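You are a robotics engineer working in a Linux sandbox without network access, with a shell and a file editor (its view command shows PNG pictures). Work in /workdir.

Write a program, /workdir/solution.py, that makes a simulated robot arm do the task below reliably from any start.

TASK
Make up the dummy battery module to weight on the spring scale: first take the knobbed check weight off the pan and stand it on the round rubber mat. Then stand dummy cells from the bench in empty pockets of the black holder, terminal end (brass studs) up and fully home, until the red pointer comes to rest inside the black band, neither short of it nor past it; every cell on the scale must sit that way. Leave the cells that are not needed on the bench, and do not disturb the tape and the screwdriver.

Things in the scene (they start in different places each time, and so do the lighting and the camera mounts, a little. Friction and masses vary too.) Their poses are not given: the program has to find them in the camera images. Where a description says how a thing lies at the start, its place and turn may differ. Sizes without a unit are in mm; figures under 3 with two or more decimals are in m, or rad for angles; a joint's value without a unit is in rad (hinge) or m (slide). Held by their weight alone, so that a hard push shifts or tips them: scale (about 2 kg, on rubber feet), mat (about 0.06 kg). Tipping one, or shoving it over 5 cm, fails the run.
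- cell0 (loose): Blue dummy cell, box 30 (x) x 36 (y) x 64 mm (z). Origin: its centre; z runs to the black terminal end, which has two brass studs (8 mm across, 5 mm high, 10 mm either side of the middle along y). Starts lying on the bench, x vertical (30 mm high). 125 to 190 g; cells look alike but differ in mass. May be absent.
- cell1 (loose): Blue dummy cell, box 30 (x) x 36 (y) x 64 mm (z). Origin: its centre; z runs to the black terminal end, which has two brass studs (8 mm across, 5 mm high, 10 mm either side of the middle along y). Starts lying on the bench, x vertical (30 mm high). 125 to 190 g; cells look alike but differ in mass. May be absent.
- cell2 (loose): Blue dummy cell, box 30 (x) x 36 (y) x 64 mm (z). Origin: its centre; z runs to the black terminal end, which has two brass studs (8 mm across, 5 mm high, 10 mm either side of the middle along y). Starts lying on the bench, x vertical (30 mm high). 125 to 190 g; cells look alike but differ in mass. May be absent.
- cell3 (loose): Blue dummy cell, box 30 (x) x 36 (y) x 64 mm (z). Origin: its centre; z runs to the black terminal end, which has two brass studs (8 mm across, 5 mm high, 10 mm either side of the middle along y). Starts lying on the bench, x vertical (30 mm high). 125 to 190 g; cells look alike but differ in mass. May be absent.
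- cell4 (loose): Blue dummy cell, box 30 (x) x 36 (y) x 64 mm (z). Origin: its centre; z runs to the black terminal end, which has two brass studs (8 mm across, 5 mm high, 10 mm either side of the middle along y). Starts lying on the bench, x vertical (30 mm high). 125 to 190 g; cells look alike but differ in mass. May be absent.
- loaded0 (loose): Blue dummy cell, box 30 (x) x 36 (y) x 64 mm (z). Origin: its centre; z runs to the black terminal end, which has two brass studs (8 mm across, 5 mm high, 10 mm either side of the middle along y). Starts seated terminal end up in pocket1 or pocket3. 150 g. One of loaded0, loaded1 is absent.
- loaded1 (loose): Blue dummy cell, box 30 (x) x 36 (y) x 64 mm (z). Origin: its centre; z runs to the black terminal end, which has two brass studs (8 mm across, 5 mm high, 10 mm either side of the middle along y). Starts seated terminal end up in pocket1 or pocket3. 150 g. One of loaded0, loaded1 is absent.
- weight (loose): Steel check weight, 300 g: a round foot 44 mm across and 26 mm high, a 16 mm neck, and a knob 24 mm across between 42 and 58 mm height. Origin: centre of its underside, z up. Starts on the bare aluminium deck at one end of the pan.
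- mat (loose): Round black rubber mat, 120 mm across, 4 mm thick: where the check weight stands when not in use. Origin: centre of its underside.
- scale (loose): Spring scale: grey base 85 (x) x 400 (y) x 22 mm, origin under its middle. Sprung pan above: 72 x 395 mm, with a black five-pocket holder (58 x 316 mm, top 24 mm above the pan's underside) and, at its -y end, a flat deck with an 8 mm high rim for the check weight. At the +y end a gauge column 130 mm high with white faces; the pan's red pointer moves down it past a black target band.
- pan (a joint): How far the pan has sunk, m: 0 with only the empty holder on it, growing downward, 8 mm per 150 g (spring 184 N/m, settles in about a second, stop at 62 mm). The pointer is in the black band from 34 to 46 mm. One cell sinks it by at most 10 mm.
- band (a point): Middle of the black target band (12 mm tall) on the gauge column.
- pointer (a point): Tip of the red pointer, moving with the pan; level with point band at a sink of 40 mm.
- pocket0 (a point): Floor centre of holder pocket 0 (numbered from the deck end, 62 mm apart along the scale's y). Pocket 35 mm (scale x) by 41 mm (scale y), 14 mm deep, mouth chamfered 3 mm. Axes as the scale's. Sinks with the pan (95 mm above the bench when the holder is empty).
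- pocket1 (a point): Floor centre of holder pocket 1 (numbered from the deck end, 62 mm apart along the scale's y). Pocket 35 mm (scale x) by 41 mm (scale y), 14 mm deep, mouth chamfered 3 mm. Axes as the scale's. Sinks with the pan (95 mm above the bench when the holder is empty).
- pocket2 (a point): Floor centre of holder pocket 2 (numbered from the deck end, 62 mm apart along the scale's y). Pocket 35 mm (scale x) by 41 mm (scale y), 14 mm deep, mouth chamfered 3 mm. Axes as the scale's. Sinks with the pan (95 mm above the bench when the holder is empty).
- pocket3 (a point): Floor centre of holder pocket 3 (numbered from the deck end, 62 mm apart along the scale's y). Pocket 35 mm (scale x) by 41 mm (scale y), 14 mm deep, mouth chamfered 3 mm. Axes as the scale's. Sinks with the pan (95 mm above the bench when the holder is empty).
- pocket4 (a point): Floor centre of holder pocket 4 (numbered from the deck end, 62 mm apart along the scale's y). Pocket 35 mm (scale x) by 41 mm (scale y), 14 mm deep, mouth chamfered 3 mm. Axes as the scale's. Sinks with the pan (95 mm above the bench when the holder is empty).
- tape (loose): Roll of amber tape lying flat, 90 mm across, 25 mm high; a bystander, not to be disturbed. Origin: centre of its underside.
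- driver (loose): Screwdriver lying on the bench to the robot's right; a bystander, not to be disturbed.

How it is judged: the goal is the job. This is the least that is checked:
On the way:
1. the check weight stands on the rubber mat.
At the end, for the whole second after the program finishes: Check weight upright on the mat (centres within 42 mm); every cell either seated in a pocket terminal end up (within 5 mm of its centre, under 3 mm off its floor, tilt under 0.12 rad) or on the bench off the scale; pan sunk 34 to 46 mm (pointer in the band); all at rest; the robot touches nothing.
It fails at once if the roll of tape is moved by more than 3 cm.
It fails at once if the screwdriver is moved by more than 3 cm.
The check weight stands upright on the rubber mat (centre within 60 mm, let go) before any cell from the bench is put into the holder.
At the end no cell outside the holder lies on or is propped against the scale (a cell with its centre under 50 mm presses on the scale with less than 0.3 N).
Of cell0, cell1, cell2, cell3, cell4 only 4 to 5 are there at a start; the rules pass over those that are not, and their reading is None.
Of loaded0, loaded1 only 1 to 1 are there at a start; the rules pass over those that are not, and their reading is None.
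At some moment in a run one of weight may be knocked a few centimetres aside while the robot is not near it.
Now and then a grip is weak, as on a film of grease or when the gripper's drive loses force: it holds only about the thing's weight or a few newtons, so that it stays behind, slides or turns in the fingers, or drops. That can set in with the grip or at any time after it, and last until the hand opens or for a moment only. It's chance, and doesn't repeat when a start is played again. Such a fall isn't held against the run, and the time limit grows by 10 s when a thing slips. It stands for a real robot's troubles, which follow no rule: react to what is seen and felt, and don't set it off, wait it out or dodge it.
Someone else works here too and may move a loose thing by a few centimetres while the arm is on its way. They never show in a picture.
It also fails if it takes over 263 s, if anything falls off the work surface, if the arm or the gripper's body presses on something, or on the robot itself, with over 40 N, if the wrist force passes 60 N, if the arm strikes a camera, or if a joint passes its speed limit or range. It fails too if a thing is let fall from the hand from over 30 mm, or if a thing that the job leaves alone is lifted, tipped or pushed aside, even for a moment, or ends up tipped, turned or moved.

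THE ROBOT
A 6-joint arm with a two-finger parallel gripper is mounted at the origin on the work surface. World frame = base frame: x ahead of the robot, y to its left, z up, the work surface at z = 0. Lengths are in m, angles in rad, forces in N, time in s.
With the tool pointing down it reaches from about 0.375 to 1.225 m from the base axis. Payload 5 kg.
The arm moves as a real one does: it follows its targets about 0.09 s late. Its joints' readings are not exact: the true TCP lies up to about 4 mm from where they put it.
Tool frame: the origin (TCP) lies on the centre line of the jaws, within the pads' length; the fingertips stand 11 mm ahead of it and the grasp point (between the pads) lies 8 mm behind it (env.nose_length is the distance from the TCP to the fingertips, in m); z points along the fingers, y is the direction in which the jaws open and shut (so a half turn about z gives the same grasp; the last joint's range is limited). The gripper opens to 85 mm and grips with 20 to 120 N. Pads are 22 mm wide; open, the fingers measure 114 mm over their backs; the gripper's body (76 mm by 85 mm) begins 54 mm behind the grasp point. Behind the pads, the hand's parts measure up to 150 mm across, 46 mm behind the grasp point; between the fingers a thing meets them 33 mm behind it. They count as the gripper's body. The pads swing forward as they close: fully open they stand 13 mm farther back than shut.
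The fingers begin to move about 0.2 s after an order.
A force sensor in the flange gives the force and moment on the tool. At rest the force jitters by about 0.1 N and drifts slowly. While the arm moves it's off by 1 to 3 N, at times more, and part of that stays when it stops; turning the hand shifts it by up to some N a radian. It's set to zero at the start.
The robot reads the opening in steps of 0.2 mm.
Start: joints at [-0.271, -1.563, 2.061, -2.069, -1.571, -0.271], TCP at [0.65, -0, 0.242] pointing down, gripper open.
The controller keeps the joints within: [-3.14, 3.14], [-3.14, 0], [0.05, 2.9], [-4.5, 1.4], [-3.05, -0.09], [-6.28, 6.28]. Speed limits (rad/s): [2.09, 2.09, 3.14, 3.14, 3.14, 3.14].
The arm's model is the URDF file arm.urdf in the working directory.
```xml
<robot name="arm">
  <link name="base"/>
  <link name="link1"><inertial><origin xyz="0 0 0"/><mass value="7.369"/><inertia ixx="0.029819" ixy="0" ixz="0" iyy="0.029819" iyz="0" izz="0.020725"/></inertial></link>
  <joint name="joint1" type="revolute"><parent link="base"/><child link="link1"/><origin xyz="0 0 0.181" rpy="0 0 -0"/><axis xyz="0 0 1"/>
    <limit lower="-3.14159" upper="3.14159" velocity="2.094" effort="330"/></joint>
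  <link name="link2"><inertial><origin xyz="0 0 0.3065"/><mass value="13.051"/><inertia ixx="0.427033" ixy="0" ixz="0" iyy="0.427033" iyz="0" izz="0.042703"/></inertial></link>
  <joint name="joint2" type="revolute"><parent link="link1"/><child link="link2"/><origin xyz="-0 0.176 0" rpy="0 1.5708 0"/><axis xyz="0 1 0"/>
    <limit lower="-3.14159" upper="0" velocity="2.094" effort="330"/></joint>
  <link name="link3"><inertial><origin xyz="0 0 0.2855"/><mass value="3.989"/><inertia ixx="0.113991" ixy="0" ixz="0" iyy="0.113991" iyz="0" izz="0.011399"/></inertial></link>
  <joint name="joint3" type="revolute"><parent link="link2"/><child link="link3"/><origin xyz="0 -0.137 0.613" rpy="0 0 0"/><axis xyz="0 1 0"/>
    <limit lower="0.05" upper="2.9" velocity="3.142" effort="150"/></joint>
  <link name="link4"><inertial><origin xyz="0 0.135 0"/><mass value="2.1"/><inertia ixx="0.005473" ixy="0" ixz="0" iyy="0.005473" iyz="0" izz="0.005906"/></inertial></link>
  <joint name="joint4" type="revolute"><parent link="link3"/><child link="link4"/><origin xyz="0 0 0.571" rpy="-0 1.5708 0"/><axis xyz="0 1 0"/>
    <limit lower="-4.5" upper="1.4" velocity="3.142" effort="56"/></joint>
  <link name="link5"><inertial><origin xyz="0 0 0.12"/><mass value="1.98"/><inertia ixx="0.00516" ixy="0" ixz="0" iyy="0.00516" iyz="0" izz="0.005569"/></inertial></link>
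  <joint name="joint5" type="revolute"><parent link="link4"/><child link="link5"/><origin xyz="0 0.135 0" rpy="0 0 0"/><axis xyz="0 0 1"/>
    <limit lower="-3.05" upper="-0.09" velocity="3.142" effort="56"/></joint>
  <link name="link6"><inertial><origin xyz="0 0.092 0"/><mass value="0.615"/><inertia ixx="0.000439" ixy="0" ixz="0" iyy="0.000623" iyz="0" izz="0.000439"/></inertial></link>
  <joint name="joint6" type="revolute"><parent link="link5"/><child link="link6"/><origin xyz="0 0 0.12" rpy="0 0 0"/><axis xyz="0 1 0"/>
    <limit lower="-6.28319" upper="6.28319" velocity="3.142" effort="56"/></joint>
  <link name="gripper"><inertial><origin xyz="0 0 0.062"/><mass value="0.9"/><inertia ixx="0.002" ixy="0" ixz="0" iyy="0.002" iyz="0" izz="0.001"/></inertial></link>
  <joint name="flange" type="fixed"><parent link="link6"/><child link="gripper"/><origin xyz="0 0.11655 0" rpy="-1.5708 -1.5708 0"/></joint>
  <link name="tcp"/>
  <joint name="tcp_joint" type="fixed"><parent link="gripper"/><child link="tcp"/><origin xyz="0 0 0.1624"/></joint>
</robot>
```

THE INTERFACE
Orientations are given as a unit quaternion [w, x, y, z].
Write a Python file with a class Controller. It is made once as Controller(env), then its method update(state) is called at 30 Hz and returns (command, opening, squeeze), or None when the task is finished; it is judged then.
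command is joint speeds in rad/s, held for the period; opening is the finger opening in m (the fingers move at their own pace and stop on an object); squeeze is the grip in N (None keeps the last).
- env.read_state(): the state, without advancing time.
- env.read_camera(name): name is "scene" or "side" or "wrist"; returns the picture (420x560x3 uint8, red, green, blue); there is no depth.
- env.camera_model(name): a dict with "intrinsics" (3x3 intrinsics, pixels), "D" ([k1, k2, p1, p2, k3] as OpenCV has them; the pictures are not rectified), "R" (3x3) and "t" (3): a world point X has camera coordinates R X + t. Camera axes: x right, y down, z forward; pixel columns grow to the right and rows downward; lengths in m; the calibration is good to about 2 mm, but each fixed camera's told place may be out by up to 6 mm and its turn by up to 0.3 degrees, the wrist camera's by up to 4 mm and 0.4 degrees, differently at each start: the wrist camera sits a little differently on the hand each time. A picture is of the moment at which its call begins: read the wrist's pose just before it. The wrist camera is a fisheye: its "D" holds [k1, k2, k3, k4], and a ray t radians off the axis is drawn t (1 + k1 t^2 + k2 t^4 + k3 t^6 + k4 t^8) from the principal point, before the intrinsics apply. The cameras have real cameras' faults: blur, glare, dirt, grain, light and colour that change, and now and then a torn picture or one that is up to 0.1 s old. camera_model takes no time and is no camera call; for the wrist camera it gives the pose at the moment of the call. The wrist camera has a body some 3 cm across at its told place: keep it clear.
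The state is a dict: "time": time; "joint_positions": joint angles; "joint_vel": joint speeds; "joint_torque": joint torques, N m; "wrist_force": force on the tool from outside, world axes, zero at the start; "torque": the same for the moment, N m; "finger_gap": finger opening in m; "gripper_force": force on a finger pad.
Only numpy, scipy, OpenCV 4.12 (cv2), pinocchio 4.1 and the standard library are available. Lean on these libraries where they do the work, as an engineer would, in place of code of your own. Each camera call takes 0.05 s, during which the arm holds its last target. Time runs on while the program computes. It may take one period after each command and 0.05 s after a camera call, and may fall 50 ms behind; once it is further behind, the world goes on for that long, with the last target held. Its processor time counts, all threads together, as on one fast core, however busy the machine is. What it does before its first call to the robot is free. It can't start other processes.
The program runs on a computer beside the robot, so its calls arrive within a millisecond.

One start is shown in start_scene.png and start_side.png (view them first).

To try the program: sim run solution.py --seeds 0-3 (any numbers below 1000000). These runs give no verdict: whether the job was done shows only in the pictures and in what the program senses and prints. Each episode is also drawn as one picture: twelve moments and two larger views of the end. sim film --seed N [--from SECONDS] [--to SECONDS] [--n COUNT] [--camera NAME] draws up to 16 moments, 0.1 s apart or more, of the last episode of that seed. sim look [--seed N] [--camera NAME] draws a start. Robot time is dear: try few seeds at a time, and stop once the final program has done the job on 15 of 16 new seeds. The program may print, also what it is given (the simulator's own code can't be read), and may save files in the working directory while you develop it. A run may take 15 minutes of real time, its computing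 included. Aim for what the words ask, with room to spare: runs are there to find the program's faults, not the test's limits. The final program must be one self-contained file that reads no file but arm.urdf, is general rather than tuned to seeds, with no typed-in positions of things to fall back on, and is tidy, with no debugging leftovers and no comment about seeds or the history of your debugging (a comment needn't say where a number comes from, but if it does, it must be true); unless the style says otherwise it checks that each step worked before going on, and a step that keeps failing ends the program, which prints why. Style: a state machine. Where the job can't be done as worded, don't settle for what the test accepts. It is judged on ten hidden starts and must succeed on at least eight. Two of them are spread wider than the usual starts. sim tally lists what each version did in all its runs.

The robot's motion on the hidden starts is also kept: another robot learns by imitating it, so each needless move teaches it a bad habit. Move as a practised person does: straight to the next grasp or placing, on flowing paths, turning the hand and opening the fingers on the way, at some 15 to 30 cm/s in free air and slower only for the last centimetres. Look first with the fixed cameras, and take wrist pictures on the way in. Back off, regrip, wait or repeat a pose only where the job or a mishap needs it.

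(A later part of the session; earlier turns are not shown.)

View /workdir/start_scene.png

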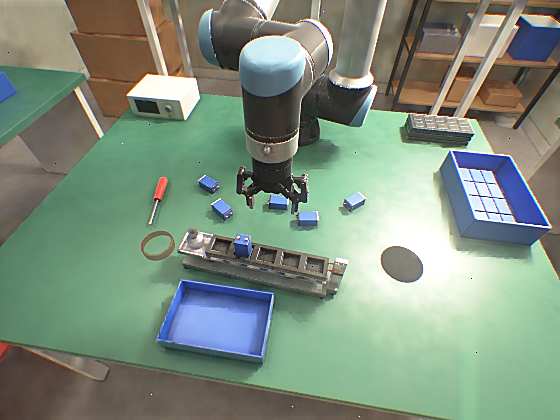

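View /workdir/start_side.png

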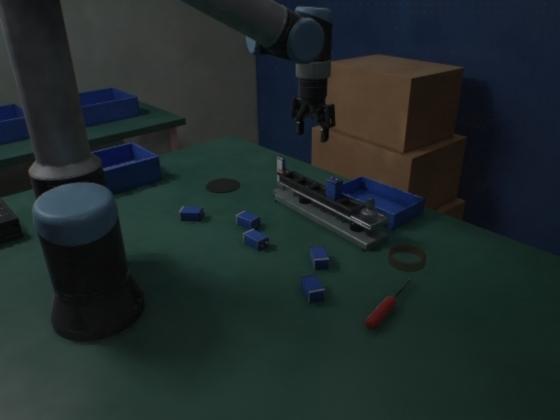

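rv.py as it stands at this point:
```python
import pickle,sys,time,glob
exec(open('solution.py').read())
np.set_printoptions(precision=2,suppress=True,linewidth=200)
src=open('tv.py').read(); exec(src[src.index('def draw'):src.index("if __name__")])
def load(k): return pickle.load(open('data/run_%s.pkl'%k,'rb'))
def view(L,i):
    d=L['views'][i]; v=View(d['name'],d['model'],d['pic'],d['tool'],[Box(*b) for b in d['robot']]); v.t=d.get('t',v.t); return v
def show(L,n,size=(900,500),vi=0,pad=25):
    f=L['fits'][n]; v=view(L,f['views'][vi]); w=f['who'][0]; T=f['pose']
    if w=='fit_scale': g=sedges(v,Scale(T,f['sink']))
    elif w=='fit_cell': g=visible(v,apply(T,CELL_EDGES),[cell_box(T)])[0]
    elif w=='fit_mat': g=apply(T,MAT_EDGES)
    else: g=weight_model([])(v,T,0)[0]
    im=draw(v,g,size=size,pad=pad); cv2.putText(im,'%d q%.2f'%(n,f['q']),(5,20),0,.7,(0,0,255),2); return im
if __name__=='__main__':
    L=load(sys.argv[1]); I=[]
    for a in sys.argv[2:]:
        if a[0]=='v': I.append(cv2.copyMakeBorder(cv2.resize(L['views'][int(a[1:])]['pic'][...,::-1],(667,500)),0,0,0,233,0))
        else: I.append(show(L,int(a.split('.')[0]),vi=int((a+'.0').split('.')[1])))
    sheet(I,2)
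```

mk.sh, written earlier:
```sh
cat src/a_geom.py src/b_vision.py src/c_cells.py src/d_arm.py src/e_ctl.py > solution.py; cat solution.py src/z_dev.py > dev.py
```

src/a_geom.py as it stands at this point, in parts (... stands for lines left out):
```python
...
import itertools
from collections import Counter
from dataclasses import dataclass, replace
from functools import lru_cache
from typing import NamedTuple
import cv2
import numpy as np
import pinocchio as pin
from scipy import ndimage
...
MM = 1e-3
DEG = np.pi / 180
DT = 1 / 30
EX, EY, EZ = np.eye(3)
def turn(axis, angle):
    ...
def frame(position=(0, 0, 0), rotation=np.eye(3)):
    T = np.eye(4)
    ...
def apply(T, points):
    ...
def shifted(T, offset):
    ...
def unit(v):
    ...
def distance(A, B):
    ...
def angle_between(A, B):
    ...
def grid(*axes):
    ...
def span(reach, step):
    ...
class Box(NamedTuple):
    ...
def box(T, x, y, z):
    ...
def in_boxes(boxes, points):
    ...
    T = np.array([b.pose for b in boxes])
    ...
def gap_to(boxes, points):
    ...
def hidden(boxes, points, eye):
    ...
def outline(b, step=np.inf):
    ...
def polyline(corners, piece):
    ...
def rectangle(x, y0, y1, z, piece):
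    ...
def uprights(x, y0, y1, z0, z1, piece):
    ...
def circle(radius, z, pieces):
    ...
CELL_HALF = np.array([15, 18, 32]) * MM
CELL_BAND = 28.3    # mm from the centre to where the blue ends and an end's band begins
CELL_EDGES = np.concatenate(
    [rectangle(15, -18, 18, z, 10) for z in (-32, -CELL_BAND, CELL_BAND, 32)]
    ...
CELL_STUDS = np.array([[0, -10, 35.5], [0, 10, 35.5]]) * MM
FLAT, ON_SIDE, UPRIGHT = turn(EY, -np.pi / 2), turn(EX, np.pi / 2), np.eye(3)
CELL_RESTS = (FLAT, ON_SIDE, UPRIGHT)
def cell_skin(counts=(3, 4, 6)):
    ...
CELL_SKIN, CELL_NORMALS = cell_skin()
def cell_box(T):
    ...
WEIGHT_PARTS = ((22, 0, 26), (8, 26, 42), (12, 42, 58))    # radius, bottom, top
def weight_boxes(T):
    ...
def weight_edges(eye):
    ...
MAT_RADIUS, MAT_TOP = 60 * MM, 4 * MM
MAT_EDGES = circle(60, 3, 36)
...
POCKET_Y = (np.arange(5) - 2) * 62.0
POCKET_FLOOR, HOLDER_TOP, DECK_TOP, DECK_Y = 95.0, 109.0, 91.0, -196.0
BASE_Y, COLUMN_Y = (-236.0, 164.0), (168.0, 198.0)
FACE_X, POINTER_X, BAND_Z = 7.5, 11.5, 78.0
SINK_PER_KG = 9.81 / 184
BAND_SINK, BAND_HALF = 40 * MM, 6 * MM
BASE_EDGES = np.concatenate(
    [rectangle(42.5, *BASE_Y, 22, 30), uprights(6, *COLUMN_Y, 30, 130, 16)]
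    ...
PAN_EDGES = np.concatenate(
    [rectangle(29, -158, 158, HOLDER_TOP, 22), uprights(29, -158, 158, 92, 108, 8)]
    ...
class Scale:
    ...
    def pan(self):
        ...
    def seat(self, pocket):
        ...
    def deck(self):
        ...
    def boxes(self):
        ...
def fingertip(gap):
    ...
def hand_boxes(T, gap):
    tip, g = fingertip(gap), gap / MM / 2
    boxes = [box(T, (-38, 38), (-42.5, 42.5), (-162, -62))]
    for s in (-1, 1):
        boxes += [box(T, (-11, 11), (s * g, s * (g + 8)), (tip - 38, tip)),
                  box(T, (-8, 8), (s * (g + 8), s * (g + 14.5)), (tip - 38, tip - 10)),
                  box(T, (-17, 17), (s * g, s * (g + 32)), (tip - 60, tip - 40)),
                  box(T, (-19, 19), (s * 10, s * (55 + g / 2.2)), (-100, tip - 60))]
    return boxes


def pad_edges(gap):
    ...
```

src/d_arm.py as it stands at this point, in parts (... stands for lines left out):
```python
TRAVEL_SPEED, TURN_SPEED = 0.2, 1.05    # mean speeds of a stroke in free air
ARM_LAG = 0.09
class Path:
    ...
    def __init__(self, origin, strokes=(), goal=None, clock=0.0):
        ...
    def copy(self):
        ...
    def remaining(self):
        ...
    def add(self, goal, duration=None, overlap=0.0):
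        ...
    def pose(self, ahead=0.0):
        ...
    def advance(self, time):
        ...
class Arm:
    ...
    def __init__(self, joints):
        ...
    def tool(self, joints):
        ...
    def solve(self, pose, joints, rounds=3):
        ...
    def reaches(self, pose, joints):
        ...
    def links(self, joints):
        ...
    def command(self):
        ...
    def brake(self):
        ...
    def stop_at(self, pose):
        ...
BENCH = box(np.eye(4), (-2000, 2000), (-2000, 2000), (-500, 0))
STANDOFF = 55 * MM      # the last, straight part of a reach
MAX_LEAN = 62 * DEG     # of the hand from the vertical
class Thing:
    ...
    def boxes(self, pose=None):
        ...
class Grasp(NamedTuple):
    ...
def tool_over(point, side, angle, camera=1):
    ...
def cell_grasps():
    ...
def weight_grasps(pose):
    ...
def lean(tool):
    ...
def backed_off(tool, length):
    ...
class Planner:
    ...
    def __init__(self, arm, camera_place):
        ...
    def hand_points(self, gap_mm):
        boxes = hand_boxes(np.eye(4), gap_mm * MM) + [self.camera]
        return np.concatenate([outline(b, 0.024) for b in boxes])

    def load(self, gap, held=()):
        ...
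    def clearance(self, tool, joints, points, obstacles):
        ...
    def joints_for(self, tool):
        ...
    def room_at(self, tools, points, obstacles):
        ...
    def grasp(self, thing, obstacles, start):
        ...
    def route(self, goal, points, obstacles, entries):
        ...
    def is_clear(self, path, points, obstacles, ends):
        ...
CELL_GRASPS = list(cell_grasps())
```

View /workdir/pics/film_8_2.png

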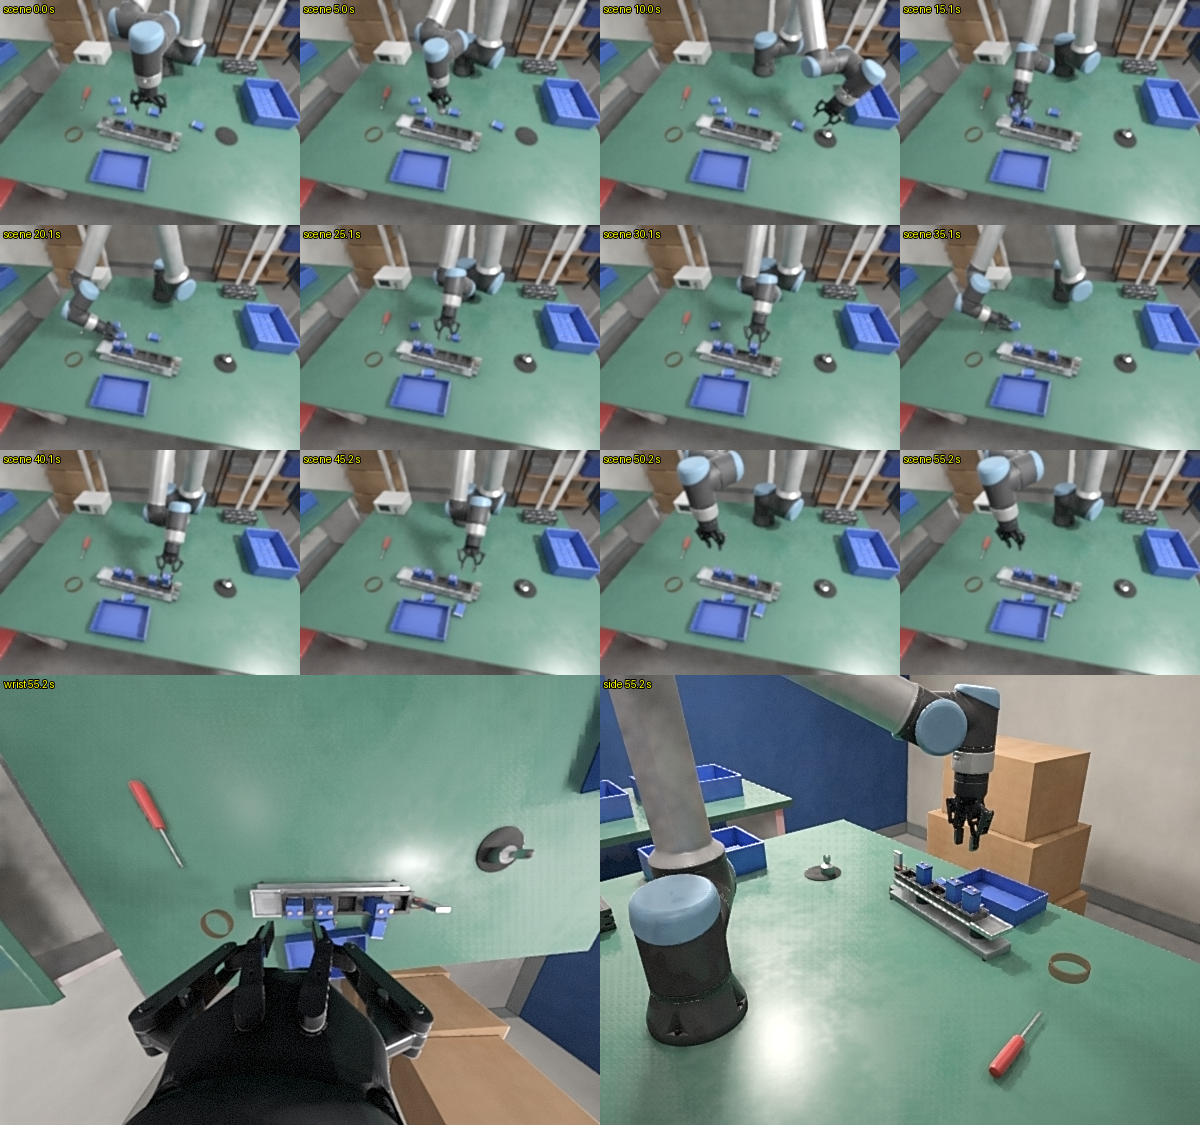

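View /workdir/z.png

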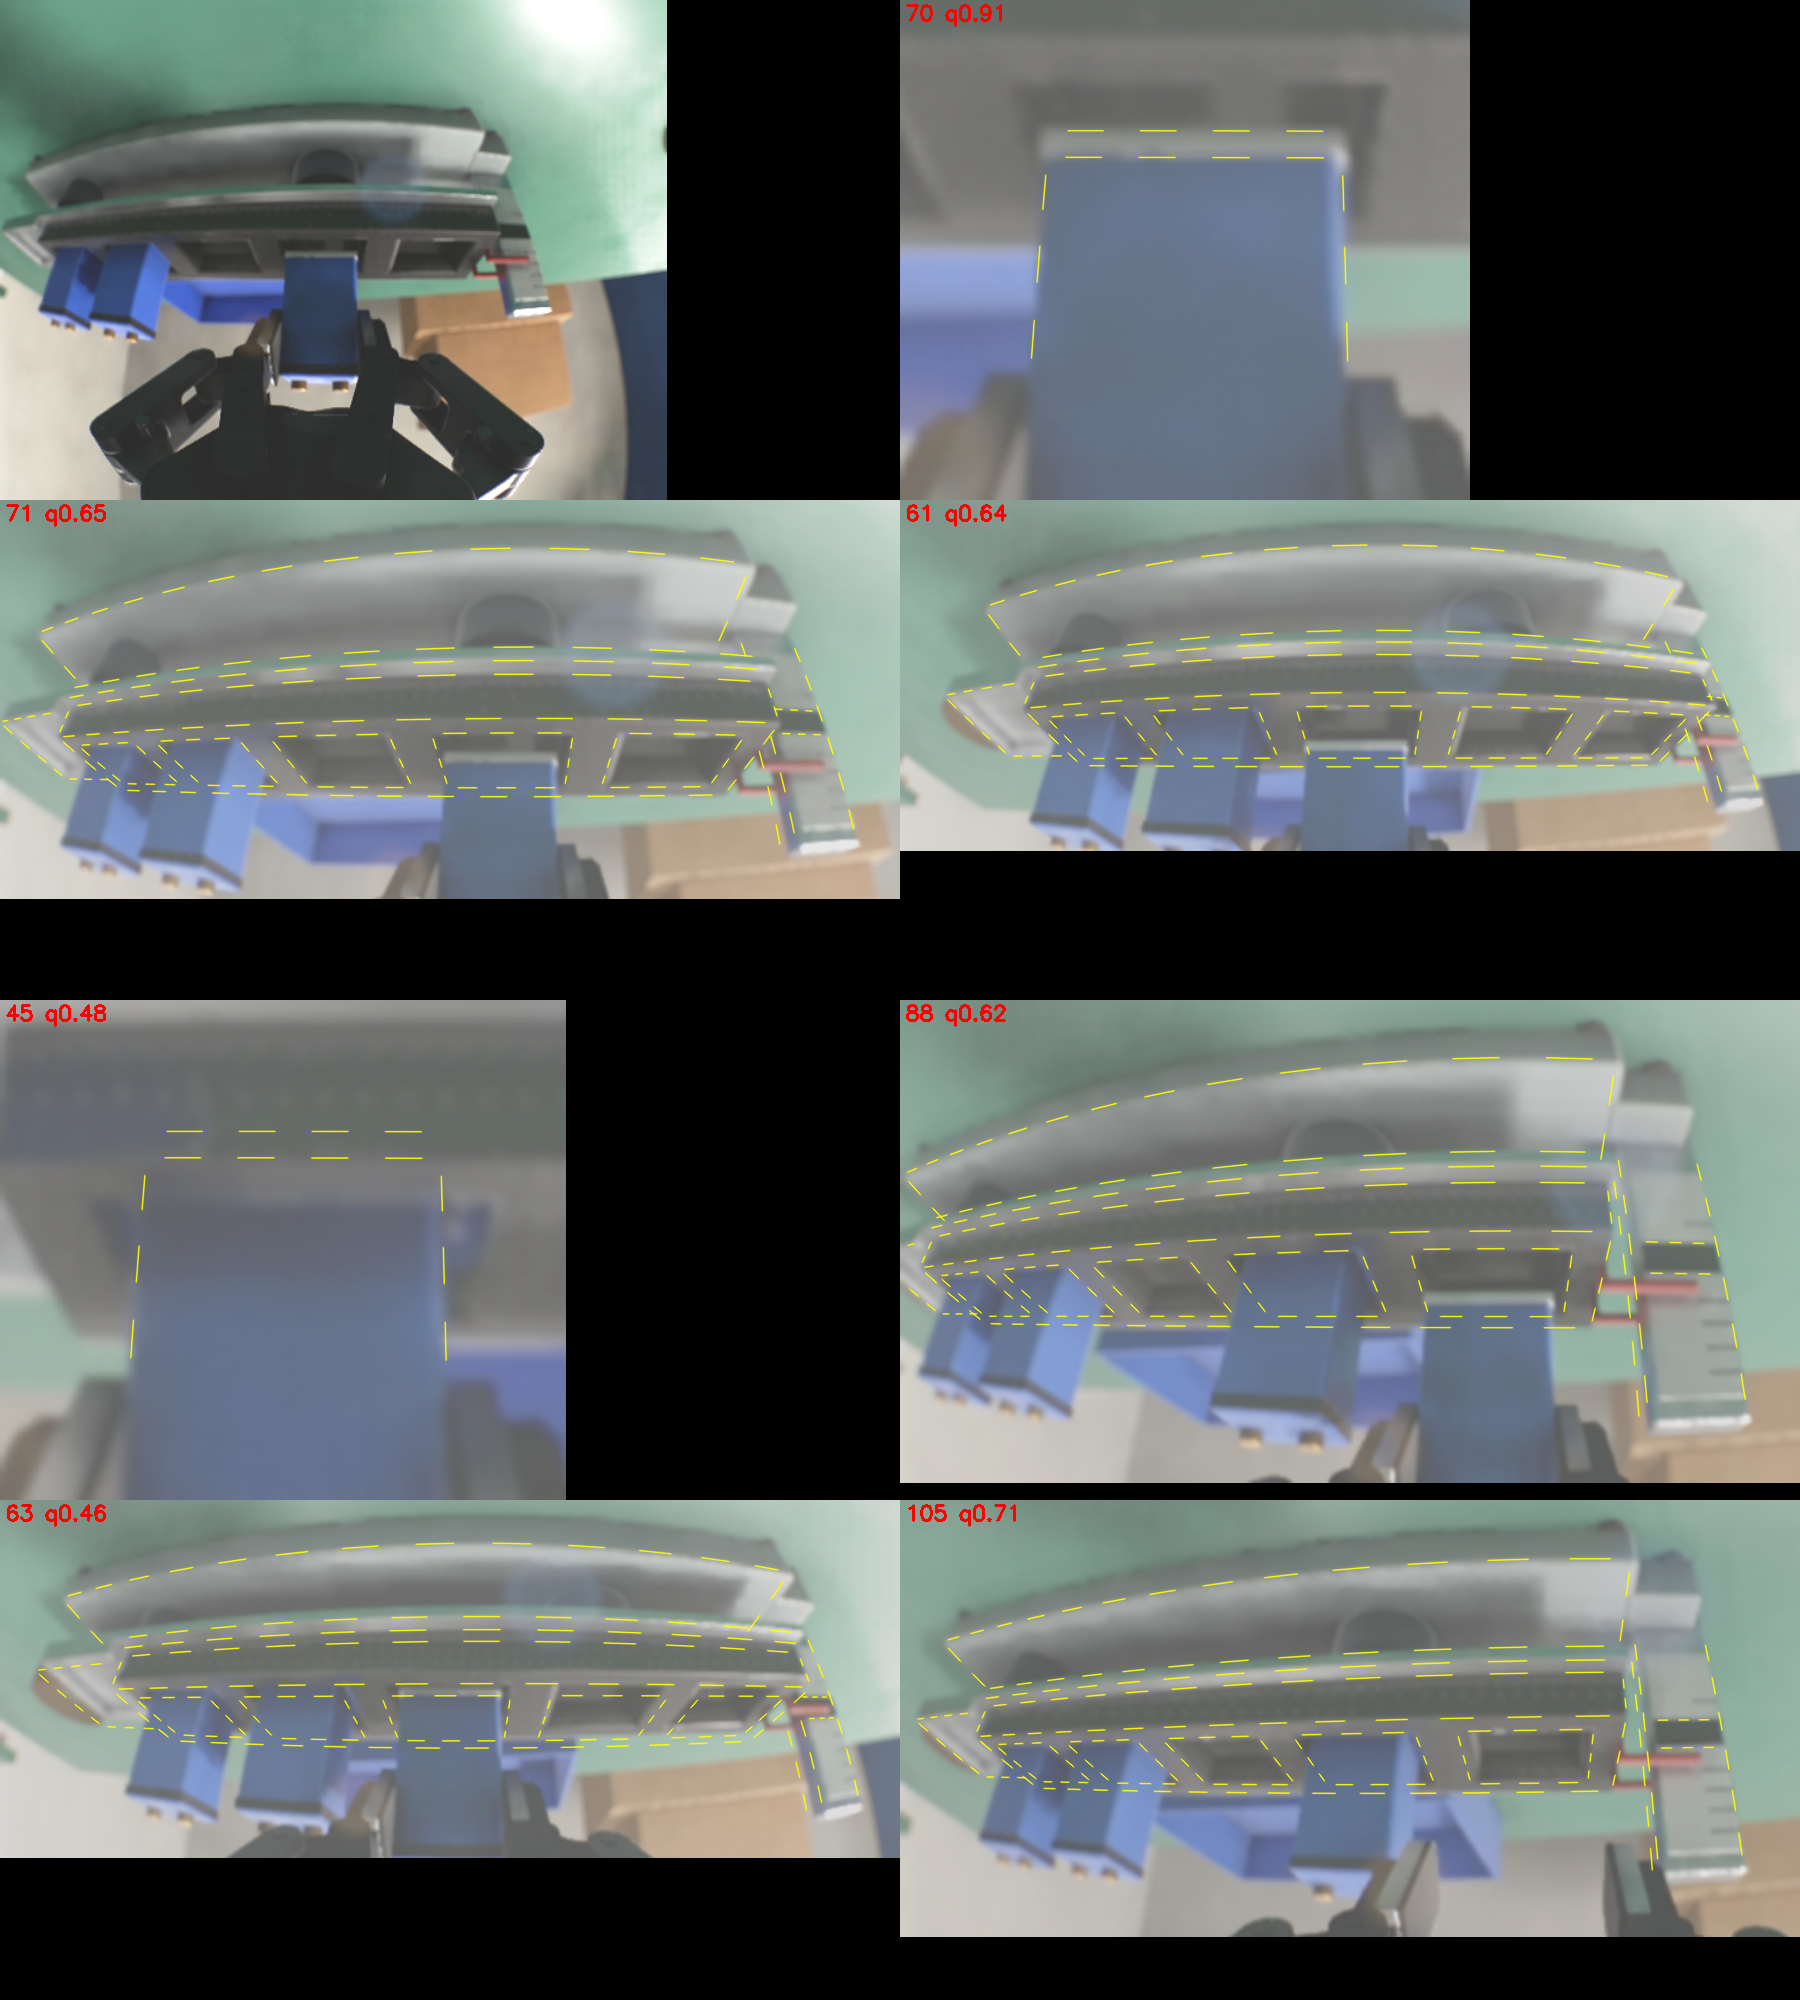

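```bash
cd /workdir; sed -i 's/box(T, (-19, 19), (s \* 10, s \* (55/box(T, (-19, 19), (s * min(g, 22), s * (55/' src/a_geom.py; sh mk.sh; cat > t4.py <<'E'
from rv import *
L=load('23083'); I=[]
for n in (37,38,39,56,57,58,68,70,85,87,91,97):
    f=L['fits'][n]; v=view(L,f['views'][0]); v.robot=hand_boxes(v.tool,.036)
    g=fit_cell([v],f['pose'],freedom((3,1.5,3),(.5,4,.5),axes=v.tool[:3,:3]))
    h=np.linalg.inv(v.tool)@g.pose; print(n,round(g.quality,2),(g.pose-f['pose'])[:3,3]*1e3,np.linalg.inv(h)[:3,3]*1e3,np.arccos(-h[2,2])/DEG)
    if n in (37,38,56,58,70,87): I.append(draw(v,visible(v,apply(g.pose,CELL_EDGES),[cell_box(g.pose)])[0],size=(660,900)))
sheet(I,3)
E
python3 t4.py
```

View /workdir/z.png

```text
37 0.94 [-0.07 -0.28 -0.6 ] [ 7.71 -0.05 12.38] 45.22731029709028
38 0.95 [ 0.1  -0.03 -0.16] [ 7.58 -0.11 12.6 ] 43.503865861546174
39 0.89 [ 0.38 -0.1  -0.18] [ 8.16  0.18 12.48] 45.56204680422549
56 0.97 [-0.18  0.4  -0.94] [ 9.66  0.09 13.75] 43.01513504688552
57 0.97 [ 0.16 -0.04 -0.46] [10.13  0.26 13.75] 43.321012492363934
58 0.88 [ 0.53 -0.12 -0.27] [11.54 -0.89 13.91] 44.919477220310064
68 0.96 [ 0.03 -0.14 -0.32] [ 7.61 -0.06 10.73] 46.2095269694715
70 0.85 [ 1.07 -0.33 -0.61] [ 8.26 -0.1  10.81] 46.840464857982816
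85 0.95 [-0.38  0.93 -1.89] [11.07  0.25 15.96] 42.32976836084023
87 0.89 [ 0.19  0.03 -0.06] [11.7  -0.45 15.9 ] 42.81975494968153
91 0.9 [ 0.13  0.01 -0.05] [12.19 -0.37 15.7 ] 43.97052915262242
97 0.92 [ 0.27 -0.02 -0.14] [12.5  -0.25 16.05] 43.8012285755188
```

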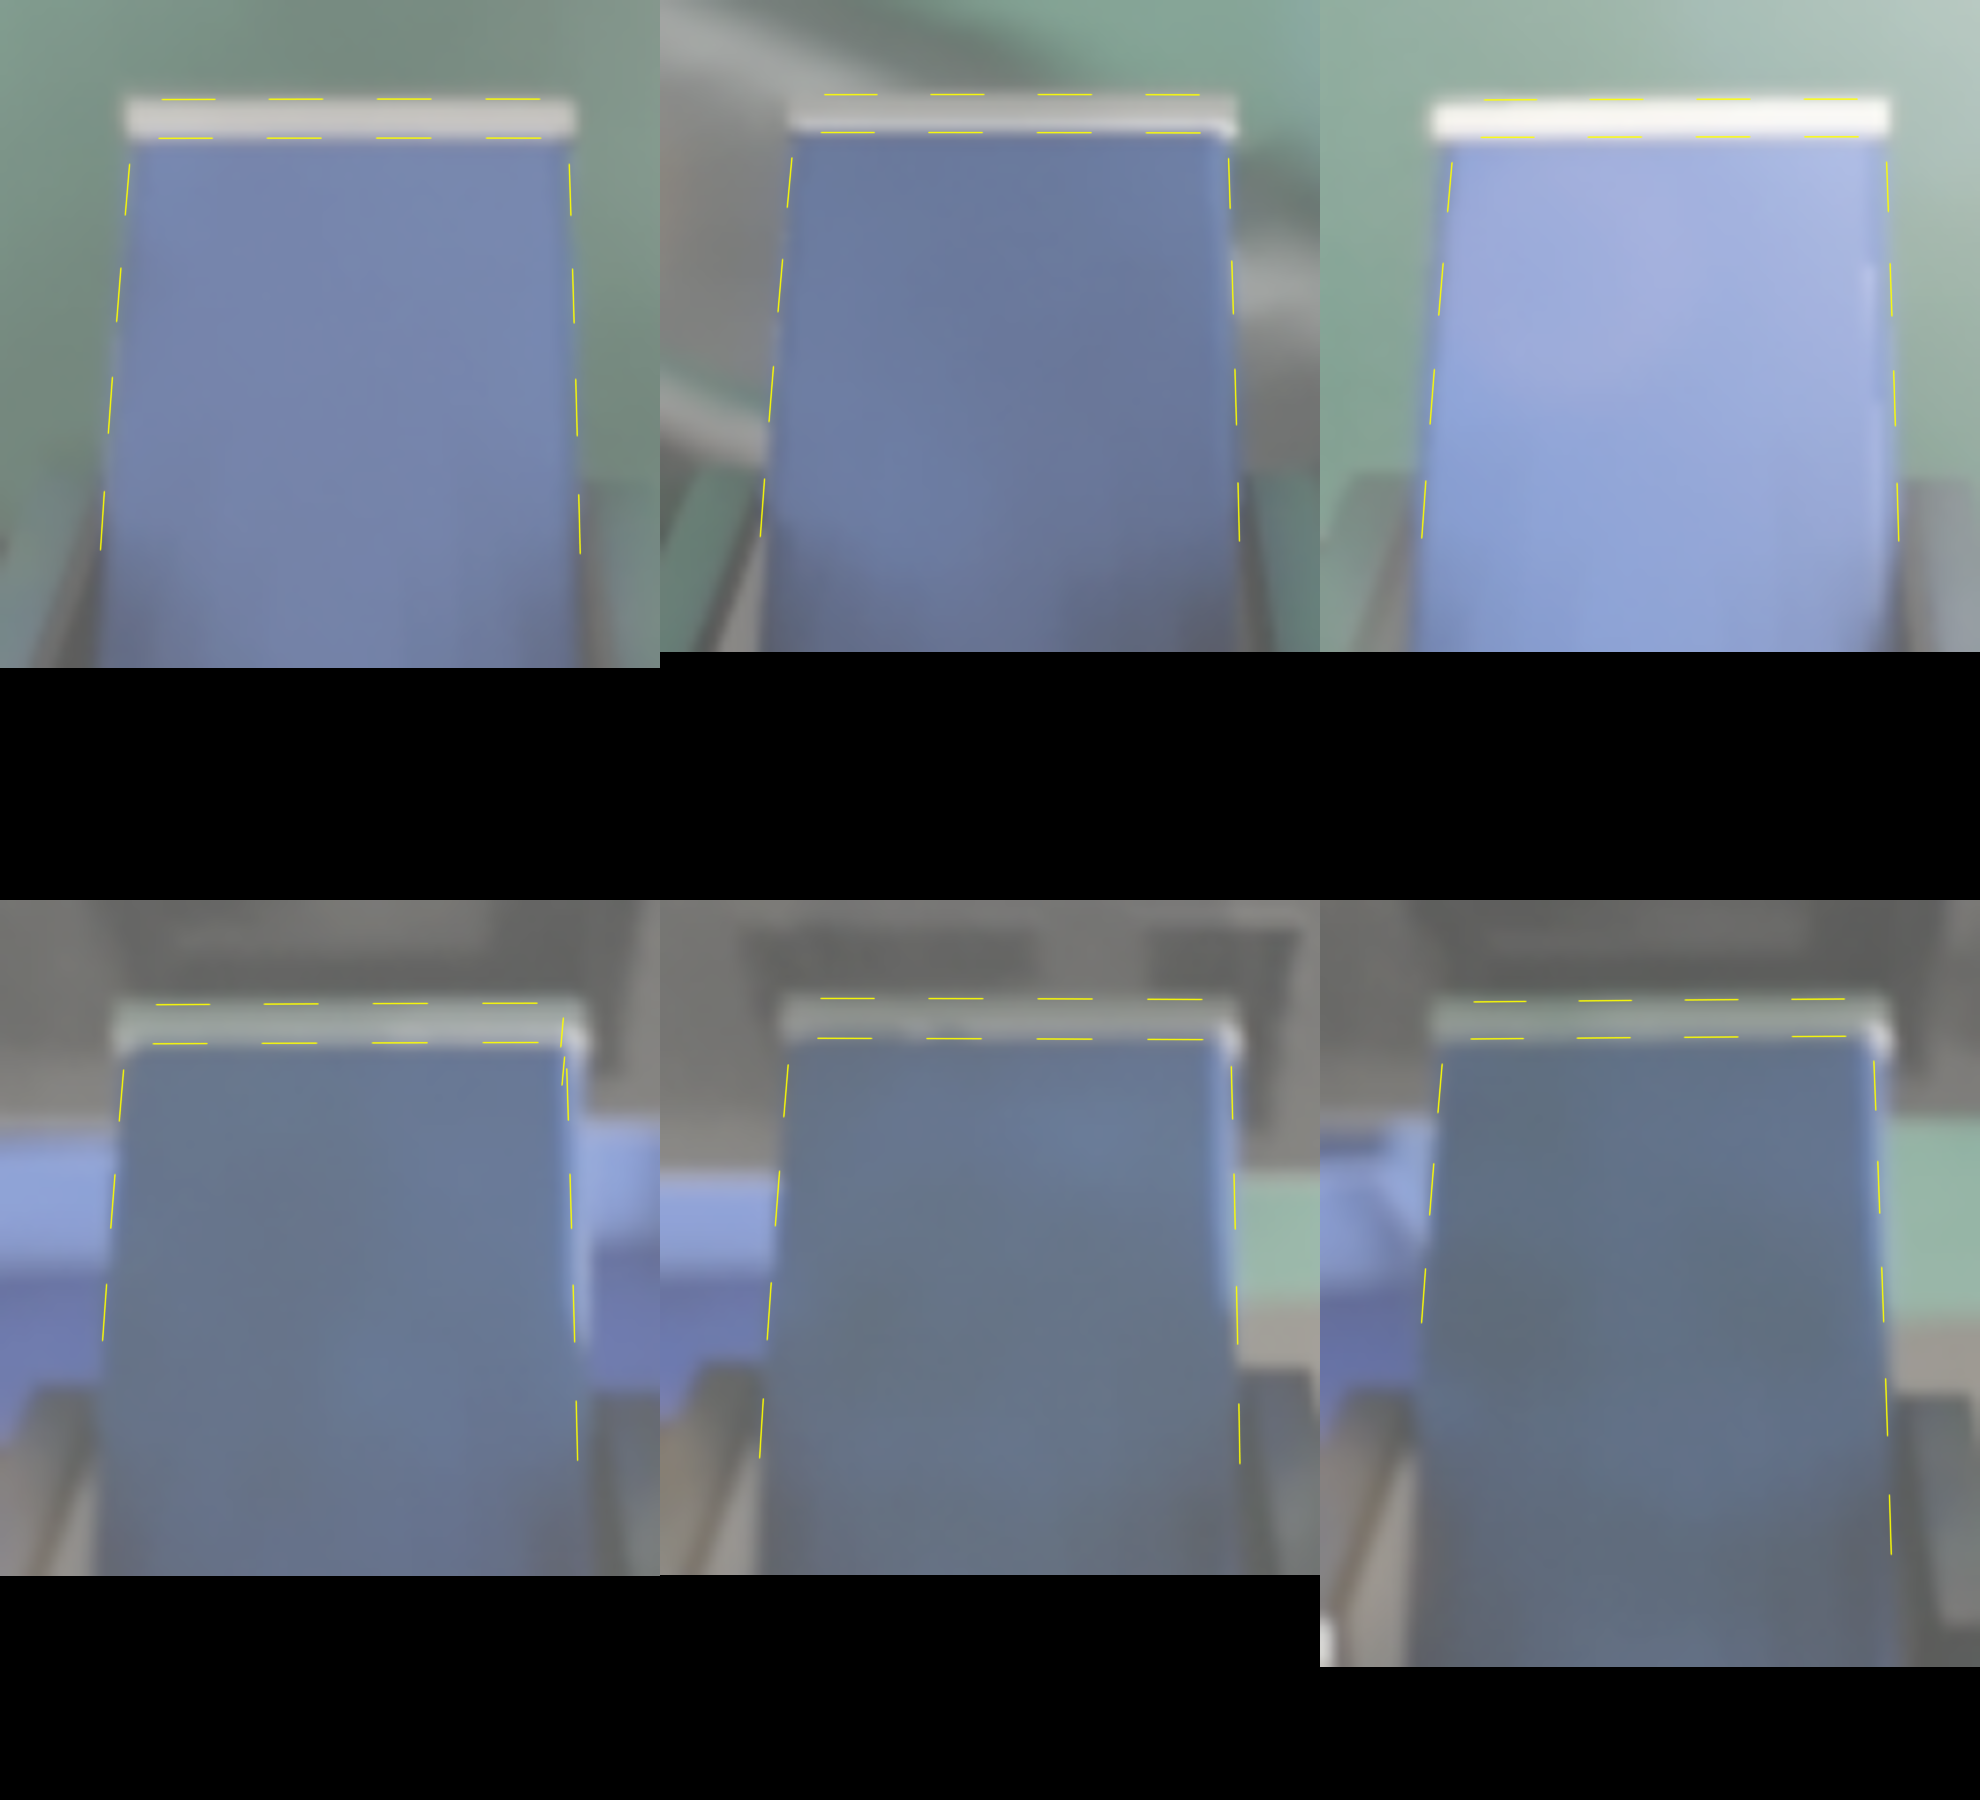

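```bash
cd /workdir; python3 - <<'E'
s=open('src/a_geom.py').read()
s=s.replace("boxes = [box(T, (-38, 38), (-42.5, 42.5), (-162, -62))]","boxes = [box(T, (-38, 38), (-42.5, 42.5), (-162, -97)), box(T, (-19, 19), (-42.5, 42.5), (-97, -76))]")
open('src/a_geom.py','w').write(s)
s=open('src/d_arm.py').read()
s=s.replace("boxes = hand_boxes(np.eye(4), gap_mm * MM) + [self.camera]","body = box(np.eye(4), (-38, 38), (-42.5, 42.5), (-162, -62))\n        boxes = [body, self.camera, *hand_boxes(np.eye(4), gap_mm * MM)[2:]]")
open('src/d_arm.py','w').write(s)
E
sh mk.sh; python3 t4.py
```

View /workdir/z.png

```text
37 0.75 [-0.1  -0.43 -0.96] [ 8.07 -0.07 12.54] 45.278845846268304
38 0.79 [ 0.45  0.07 -0.79] [ 8.04  0.09 13.09] 42.99656519072512
39 0.75 [ 2.36 -0.61 -1.48] [10.2  -0.09 13.76] 45.56549469768046
56 0.8 [-0.21  0.42 -1.1 ] [10.05  0.05 13.63] 43.982843233115084
57 0.79 [ 0.3   0.03 -0.59] [10.37  0.4  13.77] 43.701904991180506
58 0.7 [-0.2  -0.07  0.17] [10.42 -0.92 13.76] 43.31029303871731
68 0.82 [0.03 0.12 0.17] [ 8.04 -0.04  9.77] 51.365111411095015
70 0.8 [-0.69  0.17  0.41] [7.16 0.2  9.33] 51.260503050542106
85 0.8 [-0.61  1.27 -2.89] [12.63  0.11 16.01] 44.45673939530515
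87 0.76 [ 0.65 -0.05 -0.3 ] [12.42 -0.45 15.96] 43.74810854426689
91 0.77 [ 0.4  -0.02 -0.26] [12.46 -0.36 15.91] 43.96922451856828
97 0.79 [ 0.06  0.02 -0.03] [12.31 -0.24 15.92] 43.880176577195115
```

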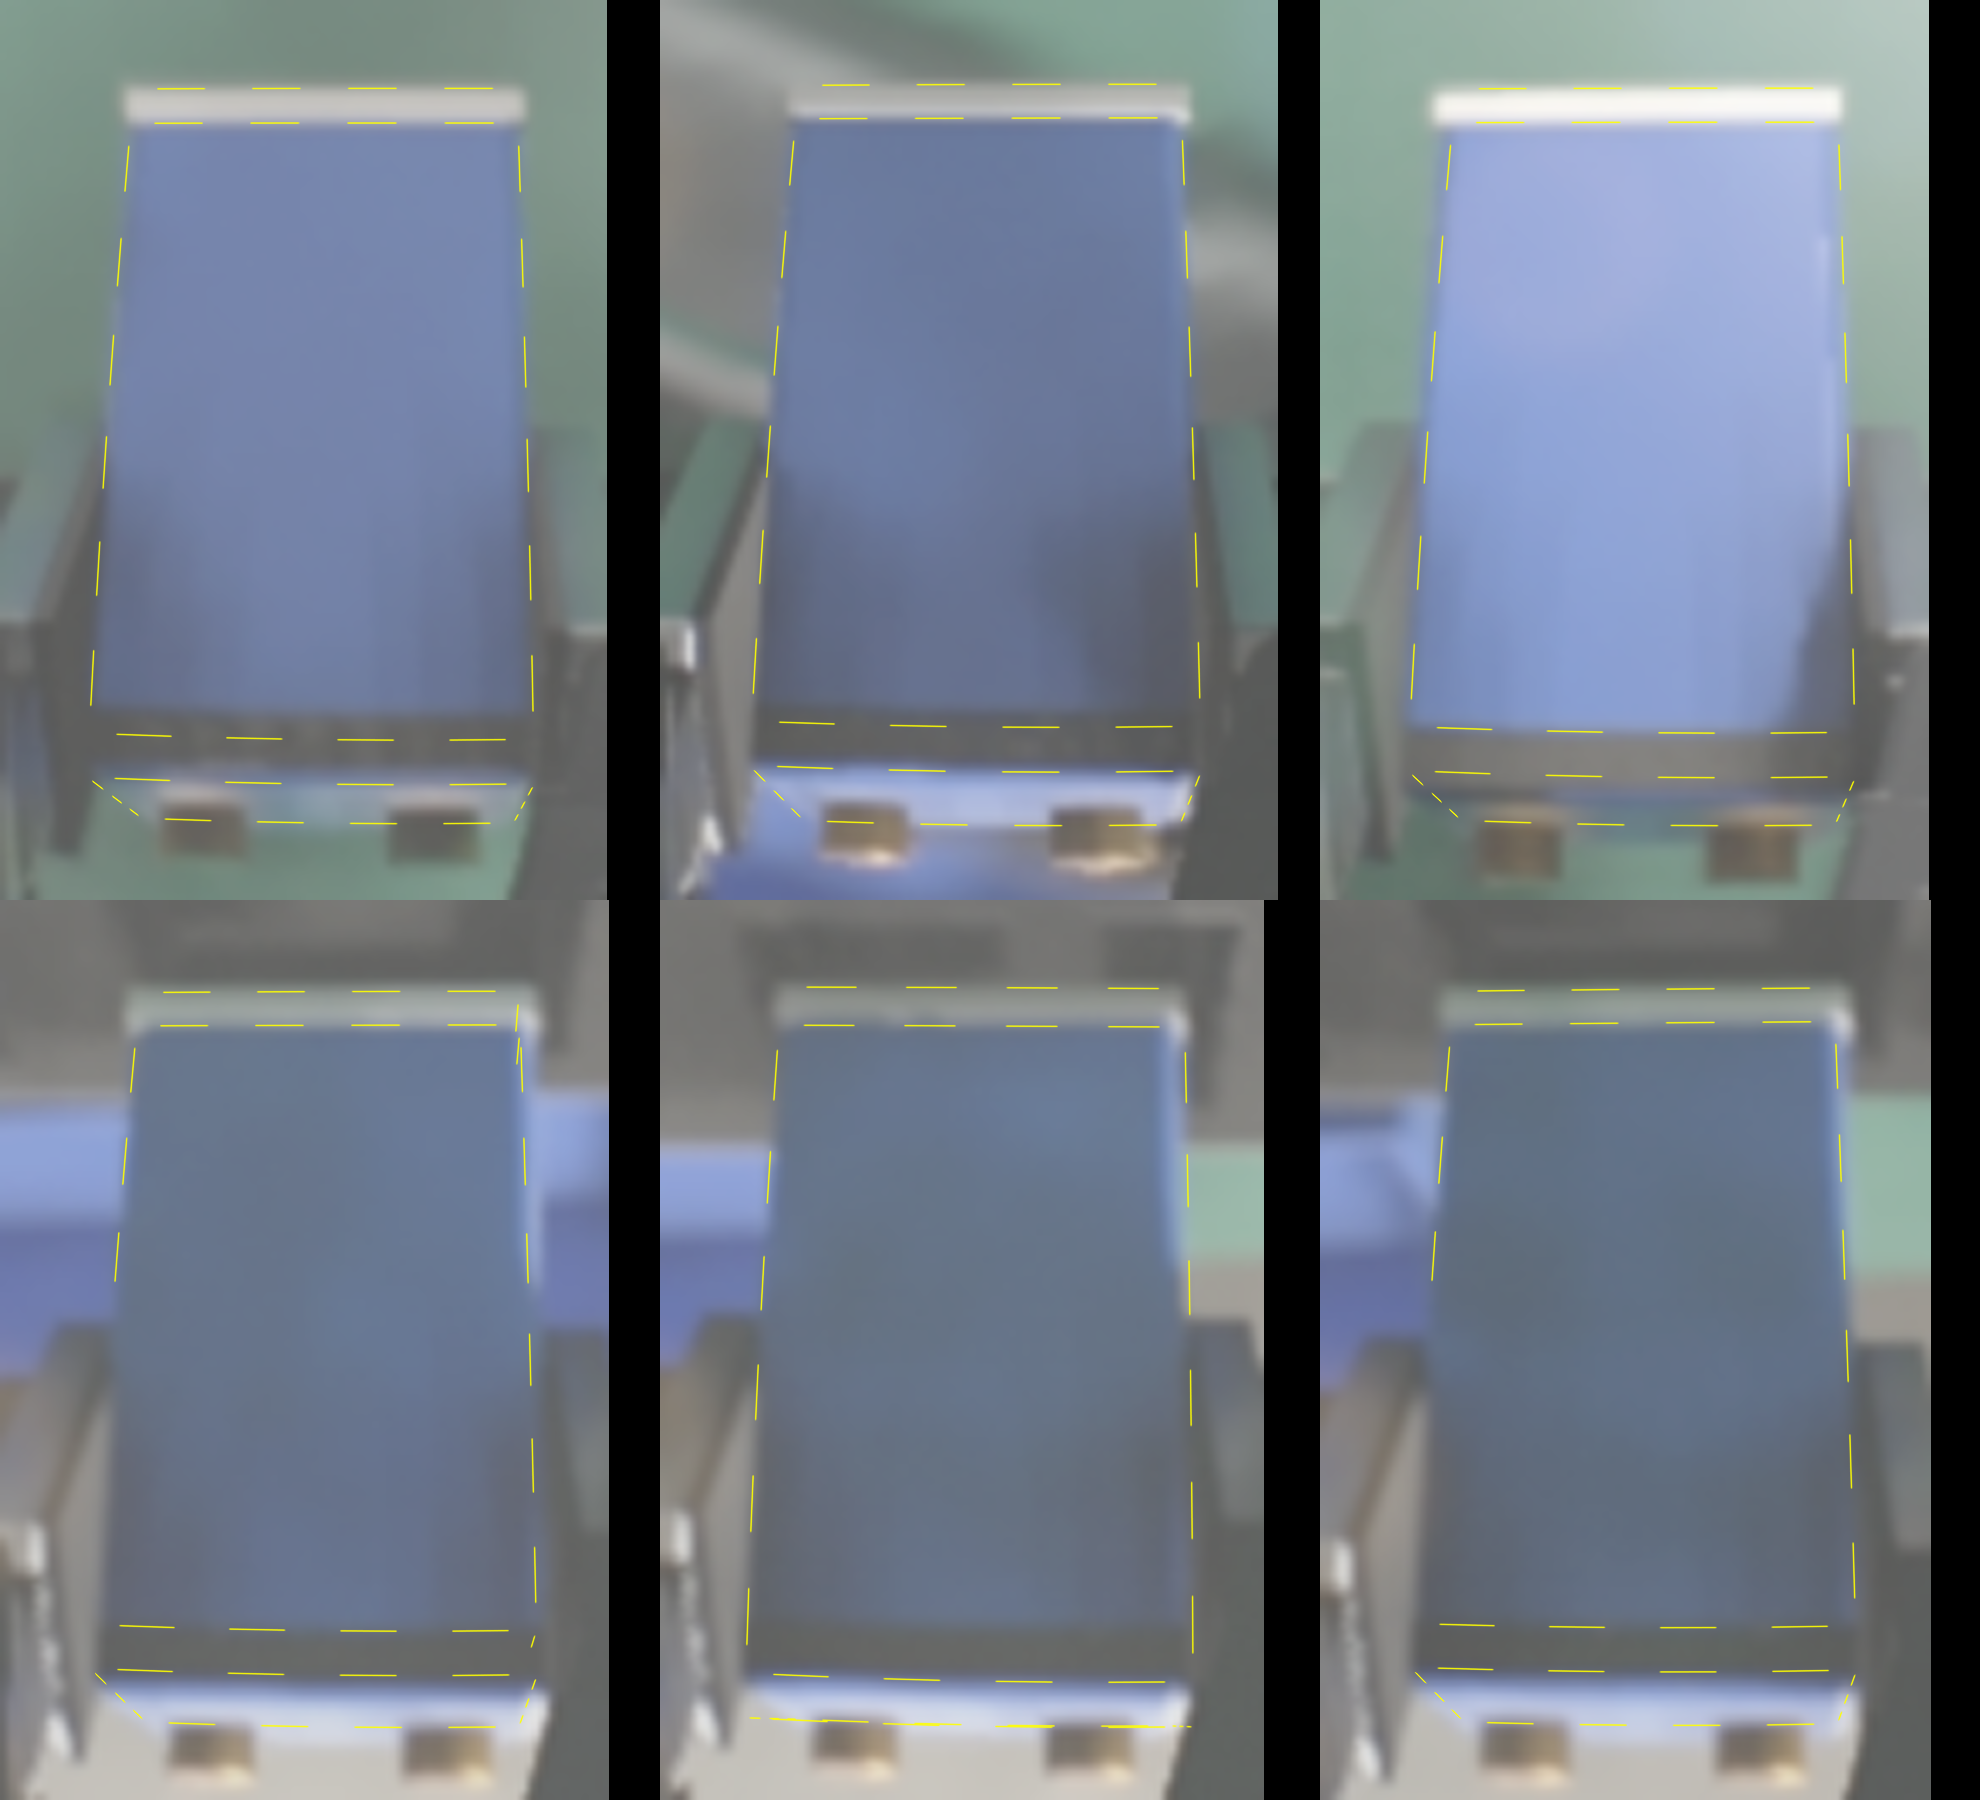

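```bash
cd /workdir; cat > t5.py <<'E'
from rv import *
L=load('23083')
# per view: nominal in-hand pose (lean 45), measure edges on the front plane and studs on the mid plane
for n in (37,38,39,56,57,58,68,69,70,85,86,87):
    f=L['fits'][n]; v=view(L,f['views'][0])
    T=v.tool@np.linalg.inv(tool_over(np.array([7,0,12])*MM,EX,45*DEG))
    def peaks(P,c,thr=.012):
        p=v.sample(v.shade,apply(T,P*MM)).mean(0); g=np.linalg.norm(ndimage.gaussian_filter1d(p,3,axis=0,order=1),axis=1)*10
        i=np.where((g==ndimage.maximum_filter1d(g,9))&(g>thr*3))[0]; return c[i]
    z=np.arange(-38,40,.1); y=np.arange(-22,22,.1)
    zz=peaks(grid([15],np.linspace(-4,4,5),z).reshape(5,-1,3),z)
    zb=zz[0]+1.6
    yy=peaks(grid([15],y,[zb-.5,zb,zb+.5]).reshape(-1,3,3).transpose(1,0,2),y)
    ym=peaks(grid([13.5],y,[-15,-13,-11]).reshape(-1,3,3).transpose(1,0,2),y)
    ys=peaks(grid([0],y,zb+30.4+np.array([35.5,36,36.5])).reshape(-1,3,3).transpose(1,0,2),y)
    zs=peaks(grid([0],[-11,-10,-9,9,10,11],z[680:]).reshape(6,-1,3),z[680:])
    print(n,'z',zz,'band',yy,'mid',ym,'studs',ys,zs)
E
python3 t5.py
```

```text
37 z [-32.1 -28.4  25.8  30.6  35.2] band [-18.6  18.5] mid [-18.3  18.2] studs [-17.6 -14.   -6.    6.2  13.7  20.9] [31.7 36.5]
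38 z [-37.4 -32.  -28.1  25.7  30.7  35.1  36.9  39.2] band [14.3 16.2] mid [-18.   17.9] studs [-18.3 -16.7   6.8  14.1  16.5  20.1] [31.6 36.  37.6]
39 z [-32.2 -28.1  25.8  30.6  35.1] band [-20.5 -18.7  18.6] mid [-18.4 -16.6  17.9] studs [-17.6 -14.  -11.2  -7.8  -6.    6.2   7.4   9.2  14.1  21.1] [31.8 35.8 37.8]
56 z [-31.5 -27.9  27.   31.5  33.2  36. ] band [-18.1  19.1] mid [-17.9 -16.7 -15.3  17.4] studs [-19.  -17.3 -13.9 -10.5  -6.    6.4   8.3  10.5  13.7  21.2] [31.1 32.8 37.8]
57 z [-31.4 -27.6  13.8  15.8  16.9  18.1  26.9  31.9  36.   38. ] band [-18.1  19. ] mid [-18.1 -16.5  17.3  18.5] studs [-18.7 -16.2 -14.1 -11.3  -6.5  -5.1   2.4   6.2   7.9   9.7  13.8  21.1] [30.7 32.7 37.3 38.7]
58 z [-36.  -31.5 -27.3  26.9  31.9  36.2] band [-21.5  18.9] mid [-21.4 -18.5 -16.7  18.3] studs [-18.7 -16.5 -13.5  -6.1   6.9  20.8] [30.6 33.  36.9 39. ]
68 z [-30.7 -27.   27.5  32.1  34.1  36.4] band [-18.7  18.9] mid [-18.2 -16.9  18.4] studs [-17.1 -14.   -6.    6.5  14.1  21. ] [30.5 32.  33.5 38.4]
69 z [-30.4 -26.7  27.5  32.4  36.6] band [-18.6  18.8  21.3] mid [-18.2  18.5] studs [-17.4 -15.  -12.4  -7.7  -6.3   6.1   8.   11.   14.4  21.3] [30.7 33.6 37.6 39.2]
70 z [-37.3 -30.7 -26.7  27.6  32.7  36.4] band [-11.4  -2.1] mid [-16.6  18.1] studs [-18.7 -16.7  15.4  19.2  21.6] [30.8 33.7 37.5]
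85 z [-32.3 -28.9  25.2  29.8  31.3  34.4] band [-18.1  18.6] mid [-17.7 -15.5  16.9] studs [-19.1 -17.4 -13.9  -6.3   5.9   9.9  14.3  21.3] [30.7 36.1]
86 z [-32.1 -28.6   4.9  25.1  29.9  32.6  34.6  37.3  38.5] band [-18.2  18.5] mid [-17.8 -16.3  16.8  18. ] studs [-16.3 -14.  -11.4  -7.1  -5.    5.8   9.   12.8  15.1  21. ] [30.6 35.3 36.8]
87 z [-36.5 -32.4 -28.5  25.1  29.6  34.5] band [-21.4  18.1] mid [-16.8  17.8  20.1] studs [-18.5 -16.1 -13.6  -6.4   6.3   8.9  13.7  16.2  20.5] [31.  34.9 37.1]
```

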